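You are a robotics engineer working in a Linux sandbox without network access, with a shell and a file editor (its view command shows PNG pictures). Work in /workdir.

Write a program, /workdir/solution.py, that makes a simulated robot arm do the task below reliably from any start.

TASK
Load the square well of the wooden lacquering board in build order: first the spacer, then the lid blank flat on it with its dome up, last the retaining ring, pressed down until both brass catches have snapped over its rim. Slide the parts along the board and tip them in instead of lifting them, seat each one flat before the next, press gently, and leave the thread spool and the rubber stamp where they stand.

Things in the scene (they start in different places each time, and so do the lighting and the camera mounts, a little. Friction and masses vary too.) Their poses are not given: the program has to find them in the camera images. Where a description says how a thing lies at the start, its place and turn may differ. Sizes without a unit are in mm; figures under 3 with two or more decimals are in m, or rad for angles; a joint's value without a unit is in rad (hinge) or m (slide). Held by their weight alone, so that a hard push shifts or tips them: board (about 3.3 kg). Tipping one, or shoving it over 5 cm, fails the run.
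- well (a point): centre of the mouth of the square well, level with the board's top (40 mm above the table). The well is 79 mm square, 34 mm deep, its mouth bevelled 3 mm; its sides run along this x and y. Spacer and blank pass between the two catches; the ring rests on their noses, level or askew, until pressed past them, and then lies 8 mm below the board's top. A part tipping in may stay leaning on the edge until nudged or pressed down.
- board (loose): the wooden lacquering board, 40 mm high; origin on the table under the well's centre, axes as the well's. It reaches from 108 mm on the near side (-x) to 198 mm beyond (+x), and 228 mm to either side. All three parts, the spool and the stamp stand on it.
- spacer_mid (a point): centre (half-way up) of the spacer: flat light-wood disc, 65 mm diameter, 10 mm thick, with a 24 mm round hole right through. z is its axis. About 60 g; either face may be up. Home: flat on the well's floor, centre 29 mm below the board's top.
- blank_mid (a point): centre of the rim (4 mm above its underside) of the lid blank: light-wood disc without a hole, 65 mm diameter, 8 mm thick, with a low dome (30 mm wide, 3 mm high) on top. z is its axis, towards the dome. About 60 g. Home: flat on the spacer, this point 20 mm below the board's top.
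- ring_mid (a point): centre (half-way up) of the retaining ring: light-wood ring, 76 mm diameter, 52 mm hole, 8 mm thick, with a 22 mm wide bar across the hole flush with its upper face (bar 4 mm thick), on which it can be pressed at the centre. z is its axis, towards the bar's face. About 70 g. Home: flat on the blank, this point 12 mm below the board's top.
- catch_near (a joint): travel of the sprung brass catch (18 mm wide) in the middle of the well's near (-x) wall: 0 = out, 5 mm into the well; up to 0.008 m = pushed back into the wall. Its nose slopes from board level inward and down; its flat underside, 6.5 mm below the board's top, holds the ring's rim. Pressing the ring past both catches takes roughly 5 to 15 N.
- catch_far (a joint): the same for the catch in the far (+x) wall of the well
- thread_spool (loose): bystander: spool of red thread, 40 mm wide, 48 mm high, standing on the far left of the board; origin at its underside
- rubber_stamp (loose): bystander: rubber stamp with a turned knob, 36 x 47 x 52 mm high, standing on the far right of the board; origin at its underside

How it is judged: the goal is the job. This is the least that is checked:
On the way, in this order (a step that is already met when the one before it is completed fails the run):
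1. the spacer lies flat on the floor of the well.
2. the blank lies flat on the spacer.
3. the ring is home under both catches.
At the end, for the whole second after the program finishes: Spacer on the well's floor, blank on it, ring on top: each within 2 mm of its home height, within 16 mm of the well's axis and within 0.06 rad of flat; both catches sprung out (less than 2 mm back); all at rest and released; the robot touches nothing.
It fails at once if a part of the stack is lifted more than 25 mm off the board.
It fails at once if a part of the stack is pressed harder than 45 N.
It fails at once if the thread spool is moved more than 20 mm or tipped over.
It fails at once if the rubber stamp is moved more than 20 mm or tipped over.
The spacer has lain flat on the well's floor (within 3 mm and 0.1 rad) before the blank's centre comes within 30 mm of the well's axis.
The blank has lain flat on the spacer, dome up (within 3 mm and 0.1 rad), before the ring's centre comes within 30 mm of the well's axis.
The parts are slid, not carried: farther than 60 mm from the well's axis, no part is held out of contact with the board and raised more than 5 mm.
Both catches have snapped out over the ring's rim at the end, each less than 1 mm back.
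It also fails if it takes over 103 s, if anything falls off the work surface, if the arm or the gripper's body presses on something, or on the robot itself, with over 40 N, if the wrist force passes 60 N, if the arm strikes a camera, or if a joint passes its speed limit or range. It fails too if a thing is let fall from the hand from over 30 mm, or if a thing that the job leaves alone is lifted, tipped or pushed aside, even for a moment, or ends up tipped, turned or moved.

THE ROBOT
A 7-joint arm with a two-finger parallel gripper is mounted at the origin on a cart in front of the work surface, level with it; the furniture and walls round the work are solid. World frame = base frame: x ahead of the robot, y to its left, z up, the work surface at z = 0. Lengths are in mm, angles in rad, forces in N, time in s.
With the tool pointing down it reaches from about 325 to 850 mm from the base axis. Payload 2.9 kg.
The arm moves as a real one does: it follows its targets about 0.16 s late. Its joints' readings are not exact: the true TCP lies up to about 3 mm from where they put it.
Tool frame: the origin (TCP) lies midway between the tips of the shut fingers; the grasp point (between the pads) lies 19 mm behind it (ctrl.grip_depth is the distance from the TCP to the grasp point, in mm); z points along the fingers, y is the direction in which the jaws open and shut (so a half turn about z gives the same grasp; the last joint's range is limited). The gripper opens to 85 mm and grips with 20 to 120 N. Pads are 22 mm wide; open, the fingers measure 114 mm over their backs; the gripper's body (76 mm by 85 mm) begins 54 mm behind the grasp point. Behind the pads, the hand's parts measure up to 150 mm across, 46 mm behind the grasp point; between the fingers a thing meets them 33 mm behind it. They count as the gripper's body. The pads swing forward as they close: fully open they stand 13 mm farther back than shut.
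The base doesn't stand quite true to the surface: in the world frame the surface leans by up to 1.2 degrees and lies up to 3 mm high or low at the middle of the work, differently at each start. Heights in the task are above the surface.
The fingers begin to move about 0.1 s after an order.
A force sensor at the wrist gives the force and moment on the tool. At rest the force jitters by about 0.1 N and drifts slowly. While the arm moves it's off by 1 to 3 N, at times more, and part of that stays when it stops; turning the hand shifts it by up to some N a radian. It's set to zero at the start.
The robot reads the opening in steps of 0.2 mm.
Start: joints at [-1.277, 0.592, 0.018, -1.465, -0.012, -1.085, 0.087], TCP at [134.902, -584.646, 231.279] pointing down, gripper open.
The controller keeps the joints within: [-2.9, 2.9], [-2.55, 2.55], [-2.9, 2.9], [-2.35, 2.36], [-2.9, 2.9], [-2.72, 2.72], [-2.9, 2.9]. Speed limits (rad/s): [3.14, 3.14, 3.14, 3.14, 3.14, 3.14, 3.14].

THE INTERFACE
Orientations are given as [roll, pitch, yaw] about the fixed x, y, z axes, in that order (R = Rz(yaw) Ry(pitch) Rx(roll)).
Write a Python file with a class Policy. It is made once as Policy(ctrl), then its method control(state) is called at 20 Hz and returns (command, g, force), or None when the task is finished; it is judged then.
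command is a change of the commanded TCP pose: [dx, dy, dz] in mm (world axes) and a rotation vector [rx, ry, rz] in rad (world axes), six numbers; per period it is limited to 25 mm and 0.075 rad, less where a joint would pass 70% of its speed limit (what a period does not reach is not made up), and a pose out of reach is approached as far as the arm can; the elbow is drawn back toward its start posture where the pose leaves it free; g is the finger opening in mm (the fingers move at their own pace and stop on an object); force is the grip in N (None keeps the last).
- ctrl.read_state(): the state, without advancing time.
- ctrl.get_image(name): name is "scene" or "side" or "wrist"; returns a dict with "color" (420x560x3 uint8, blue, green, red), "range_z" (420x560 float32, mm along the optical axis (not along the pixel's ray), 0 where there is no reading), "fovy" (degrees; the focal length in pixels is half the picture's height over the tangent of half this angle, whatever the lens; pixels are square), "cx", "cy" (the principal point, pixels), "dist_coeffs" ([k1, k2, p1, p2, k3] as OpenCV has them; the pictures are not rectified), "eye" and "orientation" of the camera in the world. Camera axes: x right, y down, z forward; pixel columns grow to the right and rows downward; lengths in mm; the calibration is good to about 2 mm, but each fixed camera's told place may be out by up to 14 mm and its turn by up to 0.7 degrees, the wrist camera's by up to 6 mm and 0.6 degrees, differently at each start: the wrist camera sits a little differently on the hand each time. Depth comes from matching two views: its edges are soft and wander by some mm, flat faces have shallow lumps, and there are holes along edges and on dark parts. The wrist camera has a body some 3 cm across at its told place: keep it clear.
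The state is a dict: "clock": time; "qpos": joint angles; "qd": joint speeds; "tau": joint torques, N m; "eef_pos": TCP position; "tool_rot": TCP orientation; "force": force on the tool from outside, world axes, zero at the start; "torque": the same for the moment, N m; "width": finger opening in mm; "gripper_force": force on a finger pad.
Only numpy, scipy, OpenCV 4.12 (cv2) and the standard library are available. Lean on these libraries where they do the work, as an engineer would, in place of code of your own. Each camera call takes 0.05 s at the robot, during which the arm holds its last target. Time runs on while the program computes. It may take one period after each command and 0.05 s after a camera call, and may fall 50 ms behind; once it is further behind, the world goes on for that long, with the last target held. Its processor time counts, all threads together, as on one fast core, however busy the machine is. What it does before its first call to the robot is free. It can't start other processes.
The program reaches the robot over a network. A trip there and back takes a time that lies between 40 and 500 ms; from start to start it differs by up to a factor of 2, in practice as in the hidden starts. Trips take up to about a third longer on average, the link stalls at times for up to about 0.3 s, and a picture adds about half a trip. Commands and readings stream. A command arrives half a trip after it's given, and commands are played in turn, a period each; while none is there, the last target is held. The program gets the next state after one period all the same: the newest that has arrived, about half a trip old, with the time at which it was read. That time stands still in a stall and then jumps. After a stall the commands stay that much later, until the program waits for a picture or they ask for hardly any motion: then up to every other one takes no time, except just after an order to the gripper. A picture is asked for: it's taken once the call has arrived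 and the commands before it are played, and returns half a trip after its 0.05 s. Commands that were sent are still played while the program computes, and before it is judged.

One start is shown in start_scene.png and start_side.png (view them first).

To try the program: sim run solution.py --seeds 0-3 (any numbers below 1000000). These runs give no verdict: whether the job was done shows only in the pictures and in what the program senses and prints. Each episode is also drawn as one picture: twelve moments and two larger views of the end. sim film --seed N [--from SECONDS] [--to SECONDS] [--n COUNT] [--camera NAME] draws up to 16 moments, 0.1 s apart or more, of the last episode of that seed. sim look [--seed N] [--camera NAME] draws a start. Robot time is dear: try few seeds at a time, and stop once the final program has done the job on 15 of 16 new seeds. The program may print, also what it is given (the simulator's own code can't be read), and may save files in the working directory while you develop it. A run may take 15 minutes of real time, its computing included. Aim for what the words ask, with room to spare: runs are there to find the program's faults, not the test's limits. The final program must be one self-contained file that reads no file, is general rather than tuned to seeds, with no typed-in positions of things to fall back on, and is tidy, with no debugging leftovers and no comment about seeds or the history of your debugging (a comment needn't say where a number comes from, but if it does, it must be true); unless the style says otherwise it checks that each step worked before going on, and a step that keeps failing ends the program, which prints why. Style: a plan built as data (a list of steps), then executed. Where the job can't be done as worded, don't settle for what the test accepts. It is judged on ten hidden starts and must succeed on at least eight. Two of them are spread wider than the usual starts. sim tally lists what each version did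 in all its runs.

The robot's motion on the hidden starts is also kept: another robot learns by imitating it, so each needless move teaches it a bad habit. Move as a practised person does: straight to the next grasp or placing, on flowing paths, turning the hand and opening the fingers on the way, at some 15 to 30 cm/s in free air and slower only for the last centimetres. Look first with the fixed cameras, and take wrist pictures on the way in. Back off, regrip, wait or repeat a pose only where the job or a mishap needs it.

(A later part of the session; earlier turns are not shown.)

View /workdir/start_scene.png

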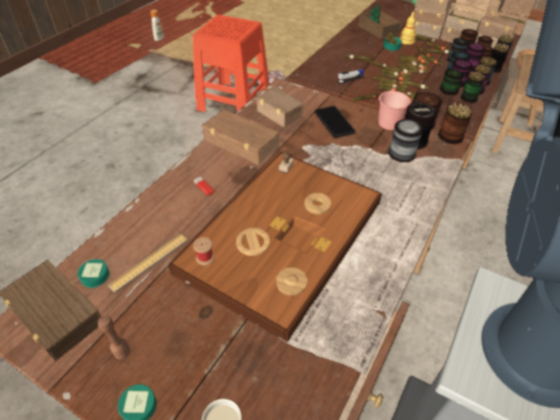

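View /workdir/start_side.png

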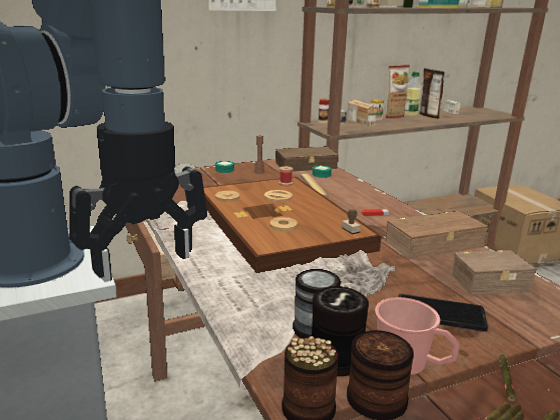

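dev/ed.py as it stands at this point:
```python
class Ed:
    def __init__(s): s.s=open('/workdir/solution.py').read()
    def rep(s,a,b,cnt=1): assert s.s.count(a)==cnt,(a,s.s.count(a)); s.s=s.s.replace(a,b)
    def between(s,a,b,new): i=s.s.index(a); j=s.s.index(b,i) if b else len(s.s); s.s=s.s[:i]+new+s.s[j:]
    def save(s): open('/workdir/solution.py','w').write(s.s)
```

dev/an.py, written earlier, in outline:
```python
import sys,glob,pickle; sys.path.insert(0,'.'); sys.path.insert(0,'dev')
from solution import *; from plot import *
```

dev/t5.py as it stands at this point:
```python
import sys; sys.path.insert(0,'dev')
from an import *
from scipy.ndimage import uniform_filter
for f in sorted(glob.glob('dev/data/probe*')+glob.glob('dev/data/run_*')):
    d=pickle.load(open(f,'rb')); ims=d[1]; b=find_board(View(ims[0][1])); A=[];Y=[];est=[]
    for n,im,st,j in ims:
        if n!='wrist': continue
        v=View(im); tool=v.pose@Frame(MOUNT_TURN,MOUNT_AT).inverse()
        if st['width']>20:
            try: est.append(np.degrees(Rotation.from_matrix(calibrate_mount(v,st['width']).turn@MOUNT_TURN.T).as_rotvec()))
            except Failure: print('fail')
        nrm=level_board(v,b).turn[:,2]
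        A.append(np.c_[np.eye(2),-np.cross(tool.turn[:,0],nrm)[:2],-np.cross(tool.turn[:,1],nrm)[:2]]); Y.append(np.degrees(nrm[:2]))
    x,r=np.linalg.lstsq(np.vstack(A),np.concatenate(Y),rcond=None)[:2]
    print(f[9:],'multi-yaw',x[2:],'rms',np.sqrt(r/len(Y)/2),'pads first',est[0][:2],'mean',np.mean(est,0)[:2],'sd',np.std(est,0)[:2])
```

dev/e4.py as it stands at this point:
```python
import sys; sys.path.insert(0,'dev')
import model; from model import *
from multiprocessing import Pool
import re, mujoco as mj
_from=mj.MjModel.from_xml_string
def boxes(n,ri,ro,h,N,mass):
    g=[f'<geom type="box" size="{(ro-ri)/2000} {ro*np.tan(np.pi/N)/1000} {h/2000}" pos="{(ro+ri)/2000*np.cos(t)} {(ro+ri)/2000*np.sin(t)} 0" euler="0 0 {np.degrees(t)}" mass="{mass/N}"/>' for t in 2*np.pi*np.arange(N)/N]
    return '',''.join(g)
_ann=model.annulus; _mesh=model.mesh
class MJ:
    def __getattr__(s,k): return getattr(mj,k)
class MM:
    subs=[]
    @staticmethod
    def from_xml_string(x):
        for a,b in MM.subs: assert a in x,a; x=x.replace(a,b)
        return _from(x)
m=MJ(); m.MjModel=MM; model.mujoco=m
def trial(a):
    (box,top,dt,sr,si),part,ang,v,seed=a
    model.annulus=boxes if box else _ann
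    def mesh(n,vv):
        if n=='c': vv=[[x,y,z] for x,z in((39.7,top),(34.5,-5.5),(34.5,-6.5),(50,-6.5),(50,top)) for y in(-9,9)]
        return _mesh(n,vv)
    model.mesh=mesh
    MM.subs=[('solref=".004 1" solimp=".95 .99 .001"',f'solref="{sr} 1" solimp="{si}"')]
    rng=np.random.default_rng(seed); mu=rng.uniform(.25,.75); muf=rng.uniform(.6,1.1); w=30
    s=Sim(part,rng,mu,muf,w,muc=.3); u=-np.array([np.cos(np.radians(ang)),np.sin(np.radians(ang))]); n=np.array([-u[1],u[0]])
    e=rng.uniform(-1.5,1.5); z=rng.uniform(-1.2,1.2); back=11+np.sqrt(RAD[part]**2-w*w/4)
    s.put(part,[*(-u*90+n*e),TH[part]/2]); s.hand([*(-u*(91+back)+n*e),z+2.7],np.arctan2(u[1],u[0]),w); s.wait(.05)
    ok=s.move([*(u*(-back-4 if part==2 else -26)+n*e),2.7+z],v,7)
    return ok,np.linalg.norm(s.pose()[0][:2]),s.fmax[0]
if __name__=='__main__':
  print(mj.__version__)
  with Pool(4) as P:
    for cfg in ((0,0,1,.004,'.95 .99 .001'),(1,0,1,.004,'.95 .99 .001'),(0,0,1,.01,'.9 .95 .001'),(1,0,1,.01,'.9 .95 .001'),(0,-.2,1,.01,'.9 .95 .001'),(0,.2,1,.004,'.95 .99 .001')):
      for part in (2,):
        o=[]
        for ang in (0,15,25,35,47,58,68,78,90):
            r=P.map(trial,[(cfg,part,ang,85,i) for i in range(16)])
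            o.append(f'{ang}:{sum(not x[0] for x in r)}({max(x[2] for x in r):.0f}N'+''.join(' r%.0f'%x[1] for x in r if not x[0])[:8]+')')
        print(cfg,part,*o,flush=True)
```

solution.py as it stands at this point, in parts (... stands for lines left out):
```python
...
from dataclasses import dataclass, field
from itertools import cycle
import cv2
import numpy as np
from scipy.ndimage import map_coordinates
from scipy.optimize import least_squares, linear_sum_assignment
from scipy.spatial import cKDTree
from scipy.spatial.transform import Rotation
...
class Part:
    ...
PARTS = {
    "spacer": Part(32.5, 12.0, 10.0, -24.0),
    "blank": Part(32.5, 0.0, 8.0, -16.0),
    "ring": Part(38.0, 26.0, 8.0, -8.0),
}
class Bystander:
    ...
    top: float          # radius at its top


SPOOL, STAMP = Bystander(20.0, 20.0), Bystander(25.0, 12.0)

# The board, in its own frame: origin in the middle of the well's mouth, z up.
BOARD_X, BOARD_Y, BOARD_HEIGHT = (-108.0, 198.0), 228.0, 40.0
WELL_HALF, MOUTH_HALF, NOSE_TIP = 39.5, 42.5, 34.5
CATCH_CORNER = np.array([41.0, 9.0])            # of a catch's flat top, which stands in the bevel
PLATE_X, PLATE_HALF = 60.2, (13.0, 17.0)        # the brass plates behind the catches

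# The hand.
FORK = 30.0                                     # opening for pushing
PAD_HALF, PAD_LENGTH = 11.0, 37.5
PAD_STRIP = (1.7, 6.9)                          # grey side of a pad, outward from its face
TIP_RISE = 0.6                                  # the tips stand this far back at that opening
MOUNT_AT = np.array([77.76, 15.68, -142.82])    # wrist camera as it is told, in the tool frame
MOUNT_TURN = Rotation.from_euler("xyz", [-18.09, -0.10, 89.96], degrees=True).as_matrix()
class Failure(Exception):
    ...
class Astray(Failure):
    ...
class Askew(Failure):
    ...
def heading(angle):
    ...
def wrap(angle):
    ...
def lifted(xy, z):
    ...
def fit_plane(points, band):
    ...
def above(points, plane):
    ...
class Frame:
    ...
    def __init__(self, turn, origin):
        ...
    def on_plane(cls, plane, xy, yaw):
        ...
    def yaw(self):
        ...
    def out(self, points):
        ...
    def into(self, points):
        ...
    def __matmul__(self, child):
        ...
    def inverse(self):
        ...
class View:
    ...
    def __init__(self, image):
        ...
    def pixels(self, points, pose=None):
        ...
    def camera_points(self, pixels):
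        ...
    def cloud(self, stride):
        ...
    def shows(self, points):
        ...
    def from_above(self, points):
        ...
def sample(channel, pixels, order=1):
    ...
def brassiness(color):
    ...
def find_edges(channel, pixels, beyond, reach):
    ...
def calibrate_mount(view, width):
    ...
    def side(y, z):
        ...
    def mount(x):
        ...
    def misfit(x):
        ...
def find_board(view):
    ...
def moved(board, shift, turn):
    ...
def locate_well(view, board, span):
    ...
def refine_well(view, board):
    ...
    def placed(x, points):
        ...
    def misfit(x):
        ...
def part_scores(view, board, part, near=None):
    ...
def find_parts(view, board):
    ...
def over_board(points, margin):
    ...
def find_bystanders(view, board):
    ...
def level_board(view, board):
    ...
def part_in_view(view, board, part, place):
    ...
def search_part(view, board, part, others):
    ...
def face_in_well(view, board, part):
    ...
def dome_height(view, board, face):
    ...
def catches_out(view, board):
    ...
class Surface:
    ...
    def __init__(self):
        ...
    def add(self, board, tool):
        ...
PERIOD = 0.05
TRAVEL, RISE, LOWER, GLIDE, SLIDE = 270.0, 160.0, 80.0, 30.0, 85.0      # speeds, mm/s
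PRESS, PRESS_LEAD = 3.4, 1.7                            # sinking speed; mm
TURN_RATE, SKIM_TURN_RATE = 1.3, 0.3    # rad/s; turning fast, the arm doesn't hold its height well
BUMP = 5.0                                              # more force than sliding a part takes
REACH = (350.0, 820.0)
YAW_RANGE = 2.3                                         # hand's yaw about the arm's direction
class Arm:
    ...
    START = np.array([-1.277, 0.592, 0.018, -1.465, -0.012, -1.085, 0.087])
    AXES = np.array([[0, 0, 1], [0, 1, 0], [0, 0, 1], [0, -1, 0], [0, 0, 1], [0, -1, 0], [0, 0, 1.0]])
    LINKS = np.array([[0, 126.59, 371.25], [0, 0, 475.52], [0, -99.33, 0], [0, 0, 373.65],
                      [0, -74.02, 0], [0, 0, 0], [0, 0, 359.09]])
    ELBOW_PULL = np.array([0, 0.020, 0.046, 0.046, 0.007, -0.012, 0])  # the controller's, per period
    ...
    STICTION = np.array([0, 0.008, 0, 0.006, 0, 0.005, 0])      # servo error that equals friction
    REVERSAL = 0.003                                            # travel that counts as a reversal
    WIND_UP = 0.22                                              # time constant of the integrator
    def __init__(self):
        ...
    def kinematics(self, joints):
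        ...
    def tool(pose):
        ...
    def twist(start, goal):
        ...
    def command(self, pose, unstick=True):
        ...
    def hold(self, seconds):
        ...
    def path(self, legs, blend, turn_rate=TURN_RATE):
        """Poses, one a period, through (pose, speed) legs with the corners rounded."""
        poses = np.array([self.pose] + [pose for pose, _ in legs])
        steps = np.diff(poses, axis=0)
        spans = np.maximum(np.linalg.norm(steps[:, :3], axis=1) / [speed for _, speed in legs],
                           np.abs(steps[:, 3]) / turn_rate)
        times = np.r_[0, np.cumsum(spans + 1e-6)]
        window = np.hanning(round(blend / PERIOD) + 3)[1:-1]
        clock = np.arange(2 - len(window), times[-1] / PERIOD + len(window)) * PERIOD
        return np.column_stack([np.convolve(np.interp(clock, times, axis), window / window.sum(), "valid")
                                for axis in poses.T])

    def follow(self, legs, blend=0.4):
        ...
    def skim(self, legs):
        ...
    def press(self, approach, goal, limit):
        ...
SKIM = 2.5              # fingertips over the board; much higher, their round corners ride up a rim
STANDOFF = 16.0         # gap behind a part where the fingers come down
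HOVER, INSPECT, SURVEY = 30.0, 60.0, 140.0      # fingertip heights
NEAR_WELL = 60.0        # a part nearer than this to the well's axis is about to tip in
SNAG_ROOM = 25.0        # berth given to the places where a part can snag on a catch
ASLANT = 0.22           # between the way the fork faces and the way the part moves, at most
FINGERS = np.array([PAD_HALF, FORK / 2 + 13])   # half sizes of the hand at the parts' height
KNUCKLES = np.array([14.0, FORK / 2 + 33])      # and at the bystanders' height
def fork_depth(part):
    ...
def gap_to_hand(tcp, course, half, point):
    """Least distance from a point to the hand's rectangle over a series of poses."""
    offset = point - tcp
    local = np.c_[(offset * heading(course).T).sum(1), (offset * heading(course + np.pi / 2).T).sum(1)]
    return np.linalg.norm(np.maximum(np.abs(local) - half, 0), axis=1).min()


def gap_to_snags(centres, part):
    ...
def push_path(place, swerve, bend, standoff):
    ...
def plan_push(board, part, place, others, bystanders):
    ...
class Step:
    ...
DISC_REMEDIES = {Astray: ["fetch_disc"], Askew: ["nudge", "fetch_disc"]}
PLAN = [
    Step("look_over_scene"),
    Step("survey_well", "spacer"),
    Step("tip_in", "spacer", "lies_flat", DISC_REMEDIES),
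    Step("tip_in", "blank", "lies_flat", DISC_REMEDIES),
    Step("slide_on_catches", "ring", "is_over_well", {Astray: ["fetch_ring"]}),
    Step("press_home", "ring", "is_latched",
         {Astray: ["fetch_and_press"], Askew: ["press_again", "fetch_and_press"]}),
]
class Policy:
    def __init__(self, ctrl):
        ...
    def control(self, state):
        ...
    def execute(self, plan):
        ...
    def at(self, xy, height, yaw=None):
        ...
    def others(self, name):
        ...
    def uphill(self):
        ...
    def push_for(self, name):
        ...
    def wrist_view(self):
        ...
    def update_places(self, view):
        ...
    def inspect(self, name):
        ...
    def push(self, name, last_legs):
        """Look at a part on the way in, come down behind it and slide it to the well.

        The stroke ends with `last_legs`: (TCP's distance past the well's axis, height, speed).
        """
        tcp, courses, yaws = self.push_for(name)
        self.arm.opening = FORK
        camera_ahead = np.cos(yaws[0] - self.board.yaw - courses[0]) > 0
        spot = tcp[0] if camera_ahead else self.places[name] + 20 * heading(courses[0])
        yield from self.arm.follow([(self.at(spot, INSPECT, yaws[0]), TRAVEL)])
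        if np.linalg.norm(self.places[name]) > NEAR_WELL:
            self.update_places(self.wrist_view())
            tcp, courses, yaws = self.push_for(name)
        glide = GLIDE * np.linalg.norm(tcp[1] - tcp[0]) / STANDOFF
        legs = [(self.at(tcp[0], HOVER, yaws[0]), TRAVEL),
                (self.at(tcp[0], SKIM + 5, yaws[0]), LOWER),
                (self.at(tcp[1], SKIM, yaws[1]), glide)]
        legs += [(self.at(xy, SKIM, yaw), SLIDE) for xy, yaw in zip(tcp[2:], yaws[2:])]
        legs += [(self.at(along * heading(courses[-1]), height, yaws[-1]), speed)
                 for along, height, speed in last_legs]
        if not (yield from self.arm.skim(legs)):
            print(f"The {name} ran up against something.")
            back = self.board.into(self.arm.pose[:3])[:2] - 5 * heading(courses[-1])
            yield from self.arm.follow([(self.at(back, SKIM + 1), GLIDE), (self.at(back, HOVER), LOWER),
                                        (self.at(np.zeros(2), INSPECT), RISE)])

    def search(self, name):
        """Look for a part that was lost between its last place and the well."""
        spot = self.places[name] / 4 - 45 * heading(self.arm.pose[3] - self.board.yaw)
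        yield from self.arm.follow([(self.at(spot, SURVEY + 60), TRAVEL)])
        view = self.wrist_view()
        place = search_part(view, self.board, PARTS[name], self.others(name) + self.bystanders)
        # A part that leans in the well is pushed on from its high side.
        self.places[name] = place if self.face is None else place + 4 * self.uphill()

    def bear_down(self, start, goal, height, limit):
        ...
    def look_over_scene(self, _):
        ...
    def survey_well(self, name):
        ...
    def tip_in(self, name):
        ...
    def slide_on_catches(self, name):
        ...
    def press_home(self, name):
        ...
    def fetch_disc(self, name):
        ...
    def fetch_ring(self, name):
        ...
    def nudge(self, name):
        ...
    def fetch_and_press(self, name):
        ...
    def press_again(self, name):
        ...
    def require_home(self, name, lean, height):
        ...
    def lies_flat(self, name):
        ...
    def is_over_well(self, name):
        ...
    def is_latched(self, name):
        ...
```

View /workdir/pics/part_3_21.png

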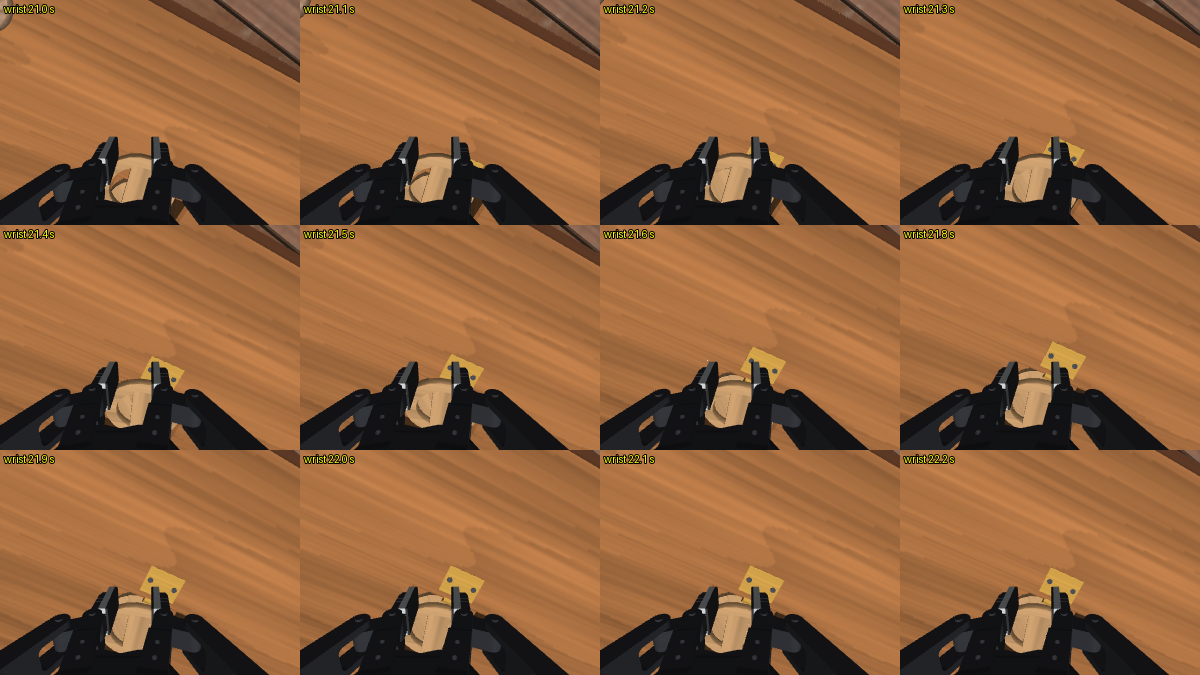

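```bash
cd /workdir && cat > dev/e5.py <<'E'
import sys; sys.path.insert(0,'dev')
from e4 import *
import e4
def trial(a):
    (box,top,sr,si),part,ang,v,seed=a
    model.annulus=boxes if box else e4._ann
    def mesh(n,vv):
        if n=='c': vv=[[x,y,z] for x,z in((39.5,top),(34.5,-5.5),(34.5,-6.5),(50,-6.5),(50,-.4),(42.5,-.05)) for y in(-9,9)]
        return e4._mesh(n,vv)
    model.mesh=mesh
    MM.subs=[('solref=".004 1" solimp=".95 .99 .001"',f'solref="{sr} 1" solimp="{si}"')]
    rng=np.random.default_rng(seed); mu=rng.uniform(.3,.7); muf=rng.uniform(.7,1.1); w=30
    s=Sim(part,rng,mu,muf,w,muc=.3); u=-np.array([np.cos(np.radians(ang)),np.sin(np.radians(ang))]); n=np.array([-u[1],u[0]])
    e=rng.uniform(-1.2,1.2); z=rng.uniform(-1,1); el=rng.uniform(-1,1); back=11+np.sqrt(RAD[part]**2-w*w/4)
    s.put(part,[*(-u*90+n*e),TH[part]/2]); s.hand([*(-u*(91+back)+n*e),z+2.5],np.arctan2(u[1],u[0]),w); s.wait(.05)
    s.move([*(u*(-back-80)+n*e),2.5+z],v); s.fmax[:]=0
    ok=s.move([*(u*(-back-12)+n*e),2.5+z],v,10) and s.move([*(u*(-back+.5+el)+n*e),2.5+z],30,10); f=s.fmax[0]
    s.wait(.2); s.move([*(u*(-back-5)+n*e),3.5+z],30); s.move([*(u*(-back-5)+n*e),25],80); s.wait(.2)
    p,t=s.pose()
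    return ok,f,np.linalg.norm(p[:2]),p[2]+4+42.5*np.tan(np.radians(t))>9.5
if __name__=='__main__':
  with Pool(4) as P:
    for cfg in ((0,0,.006,'.95 .99 .001'),(0,.2,.006,'.95 .99 .001'),(1,.2,.006,'.95 .99 .001')):
      for v in (50,85,130):
        o=[]
        for ang in (0,10,18,26,47,64,71,78,84,90):
            r=P.map(trial,[(cfg,2,ang,v,i) for i in range(16)])
            o.append(f'{ang}:j{sum(not x[0] for x in r)} f{sum(x[1]>5 for x in r)} o{sum(x[3] for x in r)} |')
        print(cfg[:2],v,*o,flush=True)
E
time python3 dev/e5.py
```

```text
(0, 0) 50 0:j0 f0 o0 | 10:j0 f0 o0 | 18:j0 f0 o0 | 26:j0 f0 o0 | 47:j0 f0 o0 | 64:j0 f0 o11 | 71:j1 f1 o13 | 78:j0 f0 o14 | 84:j0 f0 o7 | 90:j0 f0 o15 |
(0, 0) 85 0:j0 f0 o0 | 10:j0 f0 o0 | 18:j0 f0 o0 | 26:j0 f0 o0 | 47:j0 f0 o1 | 64:j0 f0 o12 | 71:j1 f1 o13 | 78:j0 f0 o13 | 84:j0 f0 o5 | 90:j0 f0 o15 |
(0, 0) 130 0:j0 f0 o0 | 10:j0 f0 o0 | 18:j0 f0 o0 | 26:j0 f0 o0 | 47:j0 f0 o1 | 64:j0 f1 o12 | 71:j0 f0 o14 | 78:j0 f0 o12 | 84:j0 f0 o5 | 90:j0 f0 o13 |
(0, 0.2) 50 0:j0 f0 o0 | 10:j0 f0 o0 | 18:j0 f0 o1 | 26:j0 f0 o0 | 47:j1 f1 o4 | 64:j0 f0 o11 | 71:j0 f0 o13 | 78:j0 f0 o10 | 84:j0 f0 o7 | 90:j0 f0 o14 |
(0, 0.2) 85 0:j0 f0 o0 | 10:j0 f0 o0 | 18:j0 f0 o0 | 26:j0 f0 o0 | 47:j1 f1 o5 | 64:j0 f0 o13 | 71:j0 f0 o10 | 78:j0 f0 o13 | 84:j0 f0 o6 | 90:j0 f0 o14 |
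(0, 0.2) 130 0:j0 f0 o0 | 10:j0 f0 o0 | 18:j0 f0 o0 | 26:j0 f0 o0 | 47:j0 f1 o6 | 64:j0 f0 o12 | 71:j1 f1 o13 | 78:j0 f0 o12 | 84:j0 f0 o4 | 90:j0 f0 o16 |
(1, 0.2) 50 0:j0 f0 o0 | 10:j0 f0 o0 | 18:j0 f0 o0 | 26:j0 f0 o0 | 47:j2 f2 o5 | 64:j1 f3 o11 | 71:j1 f1 o14 | 78:j0 f1 o11 | 84:j0 f0 o7 | 90:j0 f0 o14 |
(1, 0.2) 85 0:j0 f0 o0 | 10:j0 f0 o0 | 18:j0 f0 o0 | 26:j0 f0 o0 | 47:j1 f1 o4 | 64:j2 f3 o13 | 71:j2 f2 o11 | 78:j0 f0 o9 | 84:j0 f0 o7 | 90:j0 f1 o16 |
(1, 0.2) 130 0:j0 f0 o0 | 10:j0 f0 o0 | 18:j0 f0 o0 | 26:j0 f0 o0 | 47:j0 f1 o3 | 64:j0 f4 o12 | 71:j1 f3 o13 | 78:j1 f1 o12 | 84:j0 f0 o7 | 90:j0 f1 o15 |

real	4m51.872s
user	17m58.091s
sys	0m0.916s
```

```bash
cd /workdir && python3 - <<'E'
import sys; sys.path.insert(0,'dev')
from ed import Ed
e=Ed()
e.between('''            back = self.board.into(self.arm.pose''','''    def search(self''','''            back = self.arm.pose - np.r_[5 * heading(self.board.yaw + courses[-1]), 0, 0]
            yield from self.arm.follow([(back, GLIDE), (back + [0, 0, HOVER, 0], LOWER),
                                        (self.at(np.zeros(2), INSPECT), RISE)])

''')
e.save()
E
cat > dev/t5.py <<'E'
import sys; sys.path.insert(0,'dev')
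from an import *
log,ims,ev,*_=load('247933'); it=iter(ims); cur={}
class C:
    def get_image(s,n): m,im,st,j=next(it); cur['w']=st['width']; return im
    def read_state(s): return state()
def state():
    q=p.board.into(p.arm.pose[:3]) if p.board else np.ones(3)*999
    hit=list(p.places)==['ring'] and q[2]<4 and 60<np.hypot(*q[:2])<95
    return dict(clock=0,eef_pos=p.arm.pose[:3],force=np.array([0,8.*hit,0]),width=cur.get('w',30))
p=Policy(C()); n=0
while p.control(state()) is not None:
    n+=1
    if list(p.places)==['ring'] and n%3==0 and p.board.into(p.arm.pose[:3])[2]<50 and n<400: print(n,p.board.into(p.arm.pose[:3]).round(1))
E
python3 dev/t5.py | tail -42; python3 -m pyflakes solution.py; awk 'length>104{print FILENAME": "FNR" "length}' solution.py; for w in $(grep -oE "\b[A-Z][A-Z_]{2,}\b" solution.py | sort -u); do c=$(grep -ow $w solution.py | wc -l); [ $c -lt 2 ] && echo unused $w; done
```

```text
315 [104.6  87.3  45.6]
318 [123.2 113.3  32.3]
321 [130.8 123.9  19.8]
324 [130.9 124.    9.9]
327 [129.  121.5   5.6]
330 [126.5 118.1   4.1]
333 [123.9 114.6   2.8]
336 [121.5 110.2   2. ]
339 [119.2 104.3   1.7]
342 [117.   97.9   1.8]
345 [114.6  91.4   1.8]
348 [112.1  84.9   1.8]
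351 [109.4  78.3   1.8]
354 [105.6  70.7   1.8]
357 [101.2  62.6   1.8]
360 [97.9 56.2  1.8]
363 [95.6 51.2  1.8]
366 [92.7 46.4  1.8]
369 [85.9 41.3  1.9]
The ring ran up against something.
372 [82.7 39.6  1.9]
375 [84.2 40.3  2.2]
378 [86.4 41.3  6.5]
381 [86.7 41.6 16.6]
384 [83.8 40.2 27.9]
387 [70.8 34.  36.6]
390 [50.6 24.3 43.4]
393 [29.8 14.3 50. ]
Done: the stack is seated and both catches hold the ring.
solution.py: 403 106
solution.py: 560 106
solution.py: 584 105
solution.py: 635 105
solution.py: 836 108
solution.py: 871 107
solution.py: 873 108
solution.py: 892 106
unused BORDER_REPLICATE
unused CHAIN_APPROX_NONE
unused INTER_LINEAR
unused MORPH_CLOSE
unused MORPH_OPEN
unused RETR_EXTERNAL
unused WELL_HALF
```

```bash
cd /workdir && sed -i 's/^WELL_HALF, MOUTH_HALF, NOSE_TIP = 39.5, 42.5, 34.5/MOUTH_HALF, NOSE_TIP = 42.5, 34.5/' solution.py && awk 'length>100{print FNR": "$0}' solution.py
```

```text
255:     """The board's frame, roughly, from a fixed camera: the widest slab of its height on the table."""
329:     """How well a part fits on the board, or just near one place: a grid of places and their scores."""
372:     """The tall things on the board with their places: the spool on the left, the stamp on the right."""
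403:     """Where a part lies, on the board or half in the well: the largest raised patch not accounted for."""
449:             if sample(brass, view.pixels(tip)).mean() < sample(brass, view.pixels(rim)).mean() + 0.12:
493:     AXES = np.array([[0, 0, 1], [0, 1, 0], [0, 0, 1], [0, -1, 0], [0, 0, 1], [0, -1, 0], [0, 0, 1.0]])
496:     ELBOW_PULL = np.array([0, 0.020, 0.046, 0.046, 0.007, -0.012, 0])  # the controller's, per period
560:         return np.column_stack([np.convolve(np.interp(clock, times, axis), window / window.sum(), "valid")
568:         """Follow legs close over the board, rising a little whenever the fingertips bear on something.
584:         """Come down through the `approach` legs, then bear on towards `goal` until the force is `limit`.
623:     local = np.c_[(offset * heading(course).T).sum(1), (offset * heading(course + np.pi / 2).T).sum(1)]
628:     """How near a path comes to the four places where the part's rim butts on the side of a catch."""
635:     """Part centres and the fork's courses in a push that sets off askew and curves round to the well."""
686:     """An action, the check that it worked, and the remedies to try in turn for each way it can fail."""
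833:         yield from self.arm.press([(self.at(start, top + 8), LOWER), (self.at(start, top + 1.5), 25.0)],
836:         yield from self.arm.follow([(self.at(goal, 12), LOWER), (self.at(clear_view, INSPECT), RISE)], 0.25)
849:         """Take a wrist picture of the well from the point that is least out of the way to a part."""
871:         """Bring the ring right over the well; the fork draws back before it rises, or it would lift it."""
873:         yield from self.push(name, [(end, SKIM, GLIDE), (end, SKIM + 0.25, 1.0), (end - 5, SKIM + 1, GLIDE),
892:         yield from self.bear_down(18 * uphill, 8 * uphill, self.face @ lifted(27 * uphill, 1.0) - 7, 12.0)
```

```bash
cd /workdir && python3 - <<'E'
import sys; sys.path.insert(0,'dev')
from ed import Ed
e=Ed()
R=[("The board's frame, roughly, from a fixed camera: the widest slab of its height on the table.","The board's frame, roughly: the widest slab of its height on the table."),
("How well a part fits on the board, or just near one place: a grid of places and their scores.","A grid of places, on the whole board or near one spot, and how well a part fits at each."),
("The tall things on the board with their places: the spool on the left, the stamp on the right.","The tall things on the board with their places: spool on the left, stamp on the right."),
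("Where a part lies, on the board or half in the well: the largest raised patch not accounted for.","Where a part lies, maybe half in the well: the largest raised patch not accounted for."),
("""            if sample(brass, view.pixels(tip)).mean() < sample(brass, view.pixels(rim)).mean() + 0.12:
""","""            contrast = sample(brass, view.pixels(tip)) - sample(brass, view.pixels(rim))
            if contrast.mean() < 0.12:
"""),
("""    AXES = np.array([[0, 0, 1], [0, 1, 0], [0, 0, 1], [0, -1, 0], [0, 0, 1], [0, -1, 0], [0, 0, 1.0]])
""","""    AXES = np.array([[0, 0, 1], [0, 1, 0], [0, 0, 1], [0, -1, 0],
                     [0, 0, 1], [0, -1, 0], [0, 0, 1]], float)
"""),
("""    ELBOW_PULL = np.array([0, 0.020, 0.046, 0.046, 0.007, -0.012, 0])  # the controller's, per period
""","""    # The controller's pull towards the start posture, per period.
    ELBOW_PULL = np.array([0, 0.020, 0.046, 0.046, 0.007, -0.012, 0])
"""),
("""        clock = np.arange(2 - len(window)""","""        window /= window.sum()
        clock = np.arange(2 - len(window)"""),
("window / window.sum(), \"valid\")","window, \"valid\")"),
("Follow legs close over the board, rising a little whenever the fingertips bear on something.","Follow legs close over the board, rising a little if the fingertips bear on something."),
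("Come down through the `approach` legs, then bear on towards `goal` until the force is `limit`.","Come down the `approach` legs, then bear on towards `goal` until the force is `limit`."),
("""    offset = point - tcp
    local = np.c_[(offset * heading(course).T).sum(1), (offset * heading(course + np.pi / 2).T).sum(1)]
""","""    local = np.column_stack([((point - tcp) * heading(course + turn).T).sum(1)
                             for turn in (0, np.pi / 2)])
"""),
("How near a path comes to the four places where the part's rim butts on the side of a catch.","How near a path comes to the four places where the part's rim butts on a catch's side."),
("Part centres and the fork's courses in a push that sets off askew and curves round to the well.","Part centres and fork courses of a push that sets off askew and curves round to the well."),
("An action, the check that it worked, and the remedies to try in turn for each way it can fail.","An action, the check that it worked, and the remedies to try in turn for each failure."),
("""        yield from self.arm.press([(self.at(start, top + 8), LOWER), (self.at(start, top + 1.5), 25.0)],
                                  self.at(goal, min(height, top - 1)), limit)
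""","""        approach = [(self.at(start, top + 8), LOWER), (self.at(start, top + 1.5), 25.0)]
        yield from self.arm.press(approach, self.at(goal, min(height, top - 1)), limit)
"""),
("""(self.at(goal, 12), LOWER), (self.at(clear_view, INSPECT), RISE)], 0.25)""","""(self.at(goal, 12), LOWER),
                                    (self.at(clear_view, INSPECT), RISE)], blend=0.25)"""),
("Take a wrist picture of the well from the point that is least out of the way to a part.","Take a wrist picture of the well from the point least out of the way to a part."),
("Bring the ring right over the well; the fork draws back before it rises, or it would lift it.","Bring the ring right over the well, and draw the fork back so as not to lift it."),
("""[(end, SKIM, GLIDE), (end, SKIM + 0.25, 1.0), (end - 5, SKIM + 1, GLIDE),
                                    (end - 5, 22, LOWER), (0, HOVER, RISE)])""","""[(end, SKIM, GLIDE), (end, SKIM + 0.25, 1.0),
                                    (end - 5, SKIM + 1, GLIDE), (end - 5, 22, LOWER),
                                    (0, HOVER, RISE)])"""),
("""        yield from self.bear_down(18 * uphill, 8 * uphill, self.face @ lifted(27 * uphill, 1.0) - 7, 12.0)
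""","""        height = self.face @ lifted(27 * uphill, 1.0) - 7
        yield from self.bear_down(18 * uphill, 8 * uphill, height, 12.0)
"""),
]
for a,b in R: e.rep(a,b)
e.save()
E
awk 'length>100{print FNR": "$0}' solution.py; python3 dev/t5.py | tail -2; python3 dev/t3.py | sed -n '19p;24p'; md5sum solution.py; sed -n 596,715p solution.py
```

```text
393 [29.8 14.3 50. ]
Done: the stack is seated and both catches hold the ring.
sc_247933. r128  -90> -90 turn  0 gap 41 room 68  1ms | r169   73>  81 turn 13 gap 34 room  6 29ms | r120   38>  25 turn 28 gap 24 room 13  9ms
sc_270903. r 88   75>  75 turn  0 gap 29 room 32  1ms | r104   -7>  -7 turn  0 gap 37 room 46  1ms | r143  -58> -25 turn 93 gap 25 room 14 25ms
3a79f5ed2b6c97616db3a3b786cfe632  solution.py
        while self.state["force"][2] - rest < limit and waited < 1.5 / PERIOD:
            height = self.state["eef_pos"][2]
            if height < goal[2] + 0.9:
                break
            if index < len(poses) and poses[index, 2] > min(begin[2] - 1, height - PRESS_LEAD):
                index, waited = index + 1, 0
            else:
                waited += 1
            yield self.command(poses[index - 1], unstick=False)


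# ---------------------------------------------------------------------------------- planning

SKIM = 2.5              # fingertips over the board; much higher, their round corners ride up a rim
STANDOFF = 16.0         # gap behind a part where the fingers come down
HOVER, INSPECT, SURVEY = 30.0, 60.0, 140.0      # fingertip heights
NEAR_WELL = 60.0        # a part nearer than this to the well's axis is about to tip in
SNAG_ROOM = 25.0        # berth given to the places where a part can snag on a catch
ASLANT = 0.22           # between the way the fork faces and the way the part moves, at most
FINGERS = np.array([PAD_HALF, FORK / 2 + 13])   # half sizes of the hand at the parts' height
KNUCKLES = np.array([14.0, FORK / 2 + 33])      # and at the bystanders' height


def fork_depth(part):
    """From the TCP to the centre of a part that sits in the fork."""
    return PAD_HALF + np.sqrt(part.radius ** 2 - FORK ** 2 / 4)


def gap_to_hand(tcp, course, half, point):
    """Least distance from a point to the hand's rectangle over a series of poses."""
    local = np.column_stack([((point - tcp) * heading(course + turn).T).sum(1)
                             for turn in (0, np.pi / 2)])
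    return np.linalg.norm(np.maximum(np.abs(local) - half, 0), axis=1).min()


def gap_to_snags(centres, part):
    """How near a path comes to the four places where the part's rim butts on a catch's side."""
    snags = np.array([[-1, -1], [-1, 1], [1, -1], [1, 1]]) * (CATCH_CORNER + [0, part.radius])
    along = np.linspace(centres[:-1], centres[1:], 6).reshape(-1, 1, 2)
    return np.linalg.norm(along - snags, axis=-1).min()


def push_path(place, swerve, bend, standoff):
    """Part centres and fork courses of a push that sets off askew and curves round to the well."""
    radial = np.arctan2(-place[1], -place[0])
    corner = place + bend * heading(radial + swerve)
    distance = np.linalg.norm(corner)
    inward = -corner / distance
    after = np.clip(distance - NEAR_WELL, min(bend / 4, 12), bend)
    t = np.linspace(0, 1, 9)[:, None]
    curve = (1 - t) ** 2 * place + 2 * t * (1 - t) * corner + t ** 2 * (corner + after * inward)
    tangent = (1 - t) * bend * heading(radial + swerve) + t * after * inward
    courses = radial + wrap(np.arctan2(tangent[:, 1], tangent[:, 0]) - radial)
    # The fork holds a part that moves a little aslant, so it can spread its turn along the curve.
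    way = np.linalg.norm(np.diff(curve, axis=0, prepend=curve[:1]), axis=1).cumsum()
    courses += (np.interp(way, way[[0, -1]], courses[[0, -1]]) - courses).clip(-ASLANT, ASLANT)
    straight = np.linspace(curve[-1], -min(12, distance - after) * inward, 7)[1:]
    return (np.r_[[place - standoff * heading(courses[0])], curve, straight],
            np.r_[courses[0], courses, [courses[-1]] * len(straight)])


def plan_push(board, part, place, others, bystanders):
    """TCP places and courses that bring a part over the well, as straight as there's room for."""
    run = max(np.linalg.norm(place) - NEAR_WELL, 2)
    shapes = sorted((abs(swerve), swerve, share * run, standoff)
                    for swerve in np.radians(np.r_[-100:-30:10, -30:30:5, 30:101:10])
                    for share in (0.3, 0.6, 0.95) for standoff in (STANDOFF, STANDOFF / 2))
    best = (np.inf,)
    for least_turn, swerve, bend, standoff in shapes:
        if least_turn > best[0]:
            break
        centres, courses = push_path(place, swerve, bend, standoff)
        cost = (np.ptp(courses) + (1 - standoff / STANDOFF)
                + 0.02 * max(SNAG_ROOM - gap_to_snags(centres, part), 0) ** 2)
        if cost >= best[0] or not over_board(centres, 18).all():
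            continue
        tcp = centres - fork_depth(part) * heading(courses).T
        reach = np.linalg.norm(board.out(lifted(tcp, 0.0))[:, :2], axis=1)
        room = [reach.min() - REACH[0] + 10, REACH[1] - reach.max()]
        for thing, at in others + bystanders:
            passing = np.linalg.norm(centres[1:] - at, axis=1)
            room += [gap_to_hand(tcp, courses, FINGERS, at) - thing.radius,
                     passing.min() - thing.radius - part.radius + 6]
        room += [gap_to_hand(tcp, courses, KNUCKLES, at) - thing.top for thing, at in bystanders]
        cost += 0.05 * (np.maximum(12 - np.array(room), 0) ** 2).sum()
        if min(room) > 0 and cost < best[0]:
            best = (cost, tcp, courses)
    if best[0] == np.inf:
        raise Failure("there is no room for the hand behind the part")
    return best[1:]


@dataclass(frozen=True)
class Step:
    """An action, the check that it worked, and the remedies to try in turn for each failure."""
    action: str
    part: str = None
    check: str = None
    remedies: dict = field(default_factory=dict)
    tries: int = 5


DISC_REMEDIES = {Astray: ["fetch_disc"], Askew: ["nudge", "fetch_disc"]}
PLAN = [
    Step("look_over_scene"),
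    Step("survey_well", "spacer"),
    Step("tip_in", "spacer", "lies_flat", DISC_REMEDIES),
    Step("tip_in", "blank", "lies_flat", DISC_REMEDIES),
    Step("slide_on_catches", "ring", "is_over_well", {Astray: ["fetch_ring"]}),
    Step("press_home", "ring", "is_latched",
         {Astray: ["fetch_and_press"], Askew: ["press_again", "fetch_and_press"]}),
]


class Policy:
    def __init__(self, ctrl):
        self.ctrl, self.arm, self.surface = ctrl, Arm(), Surface()
        self.board = None       # the board's frame
        self.mount = None       # the wrist camera's true pose on the hand
        self.places = {}        # where each part lies that is not yet seated
```

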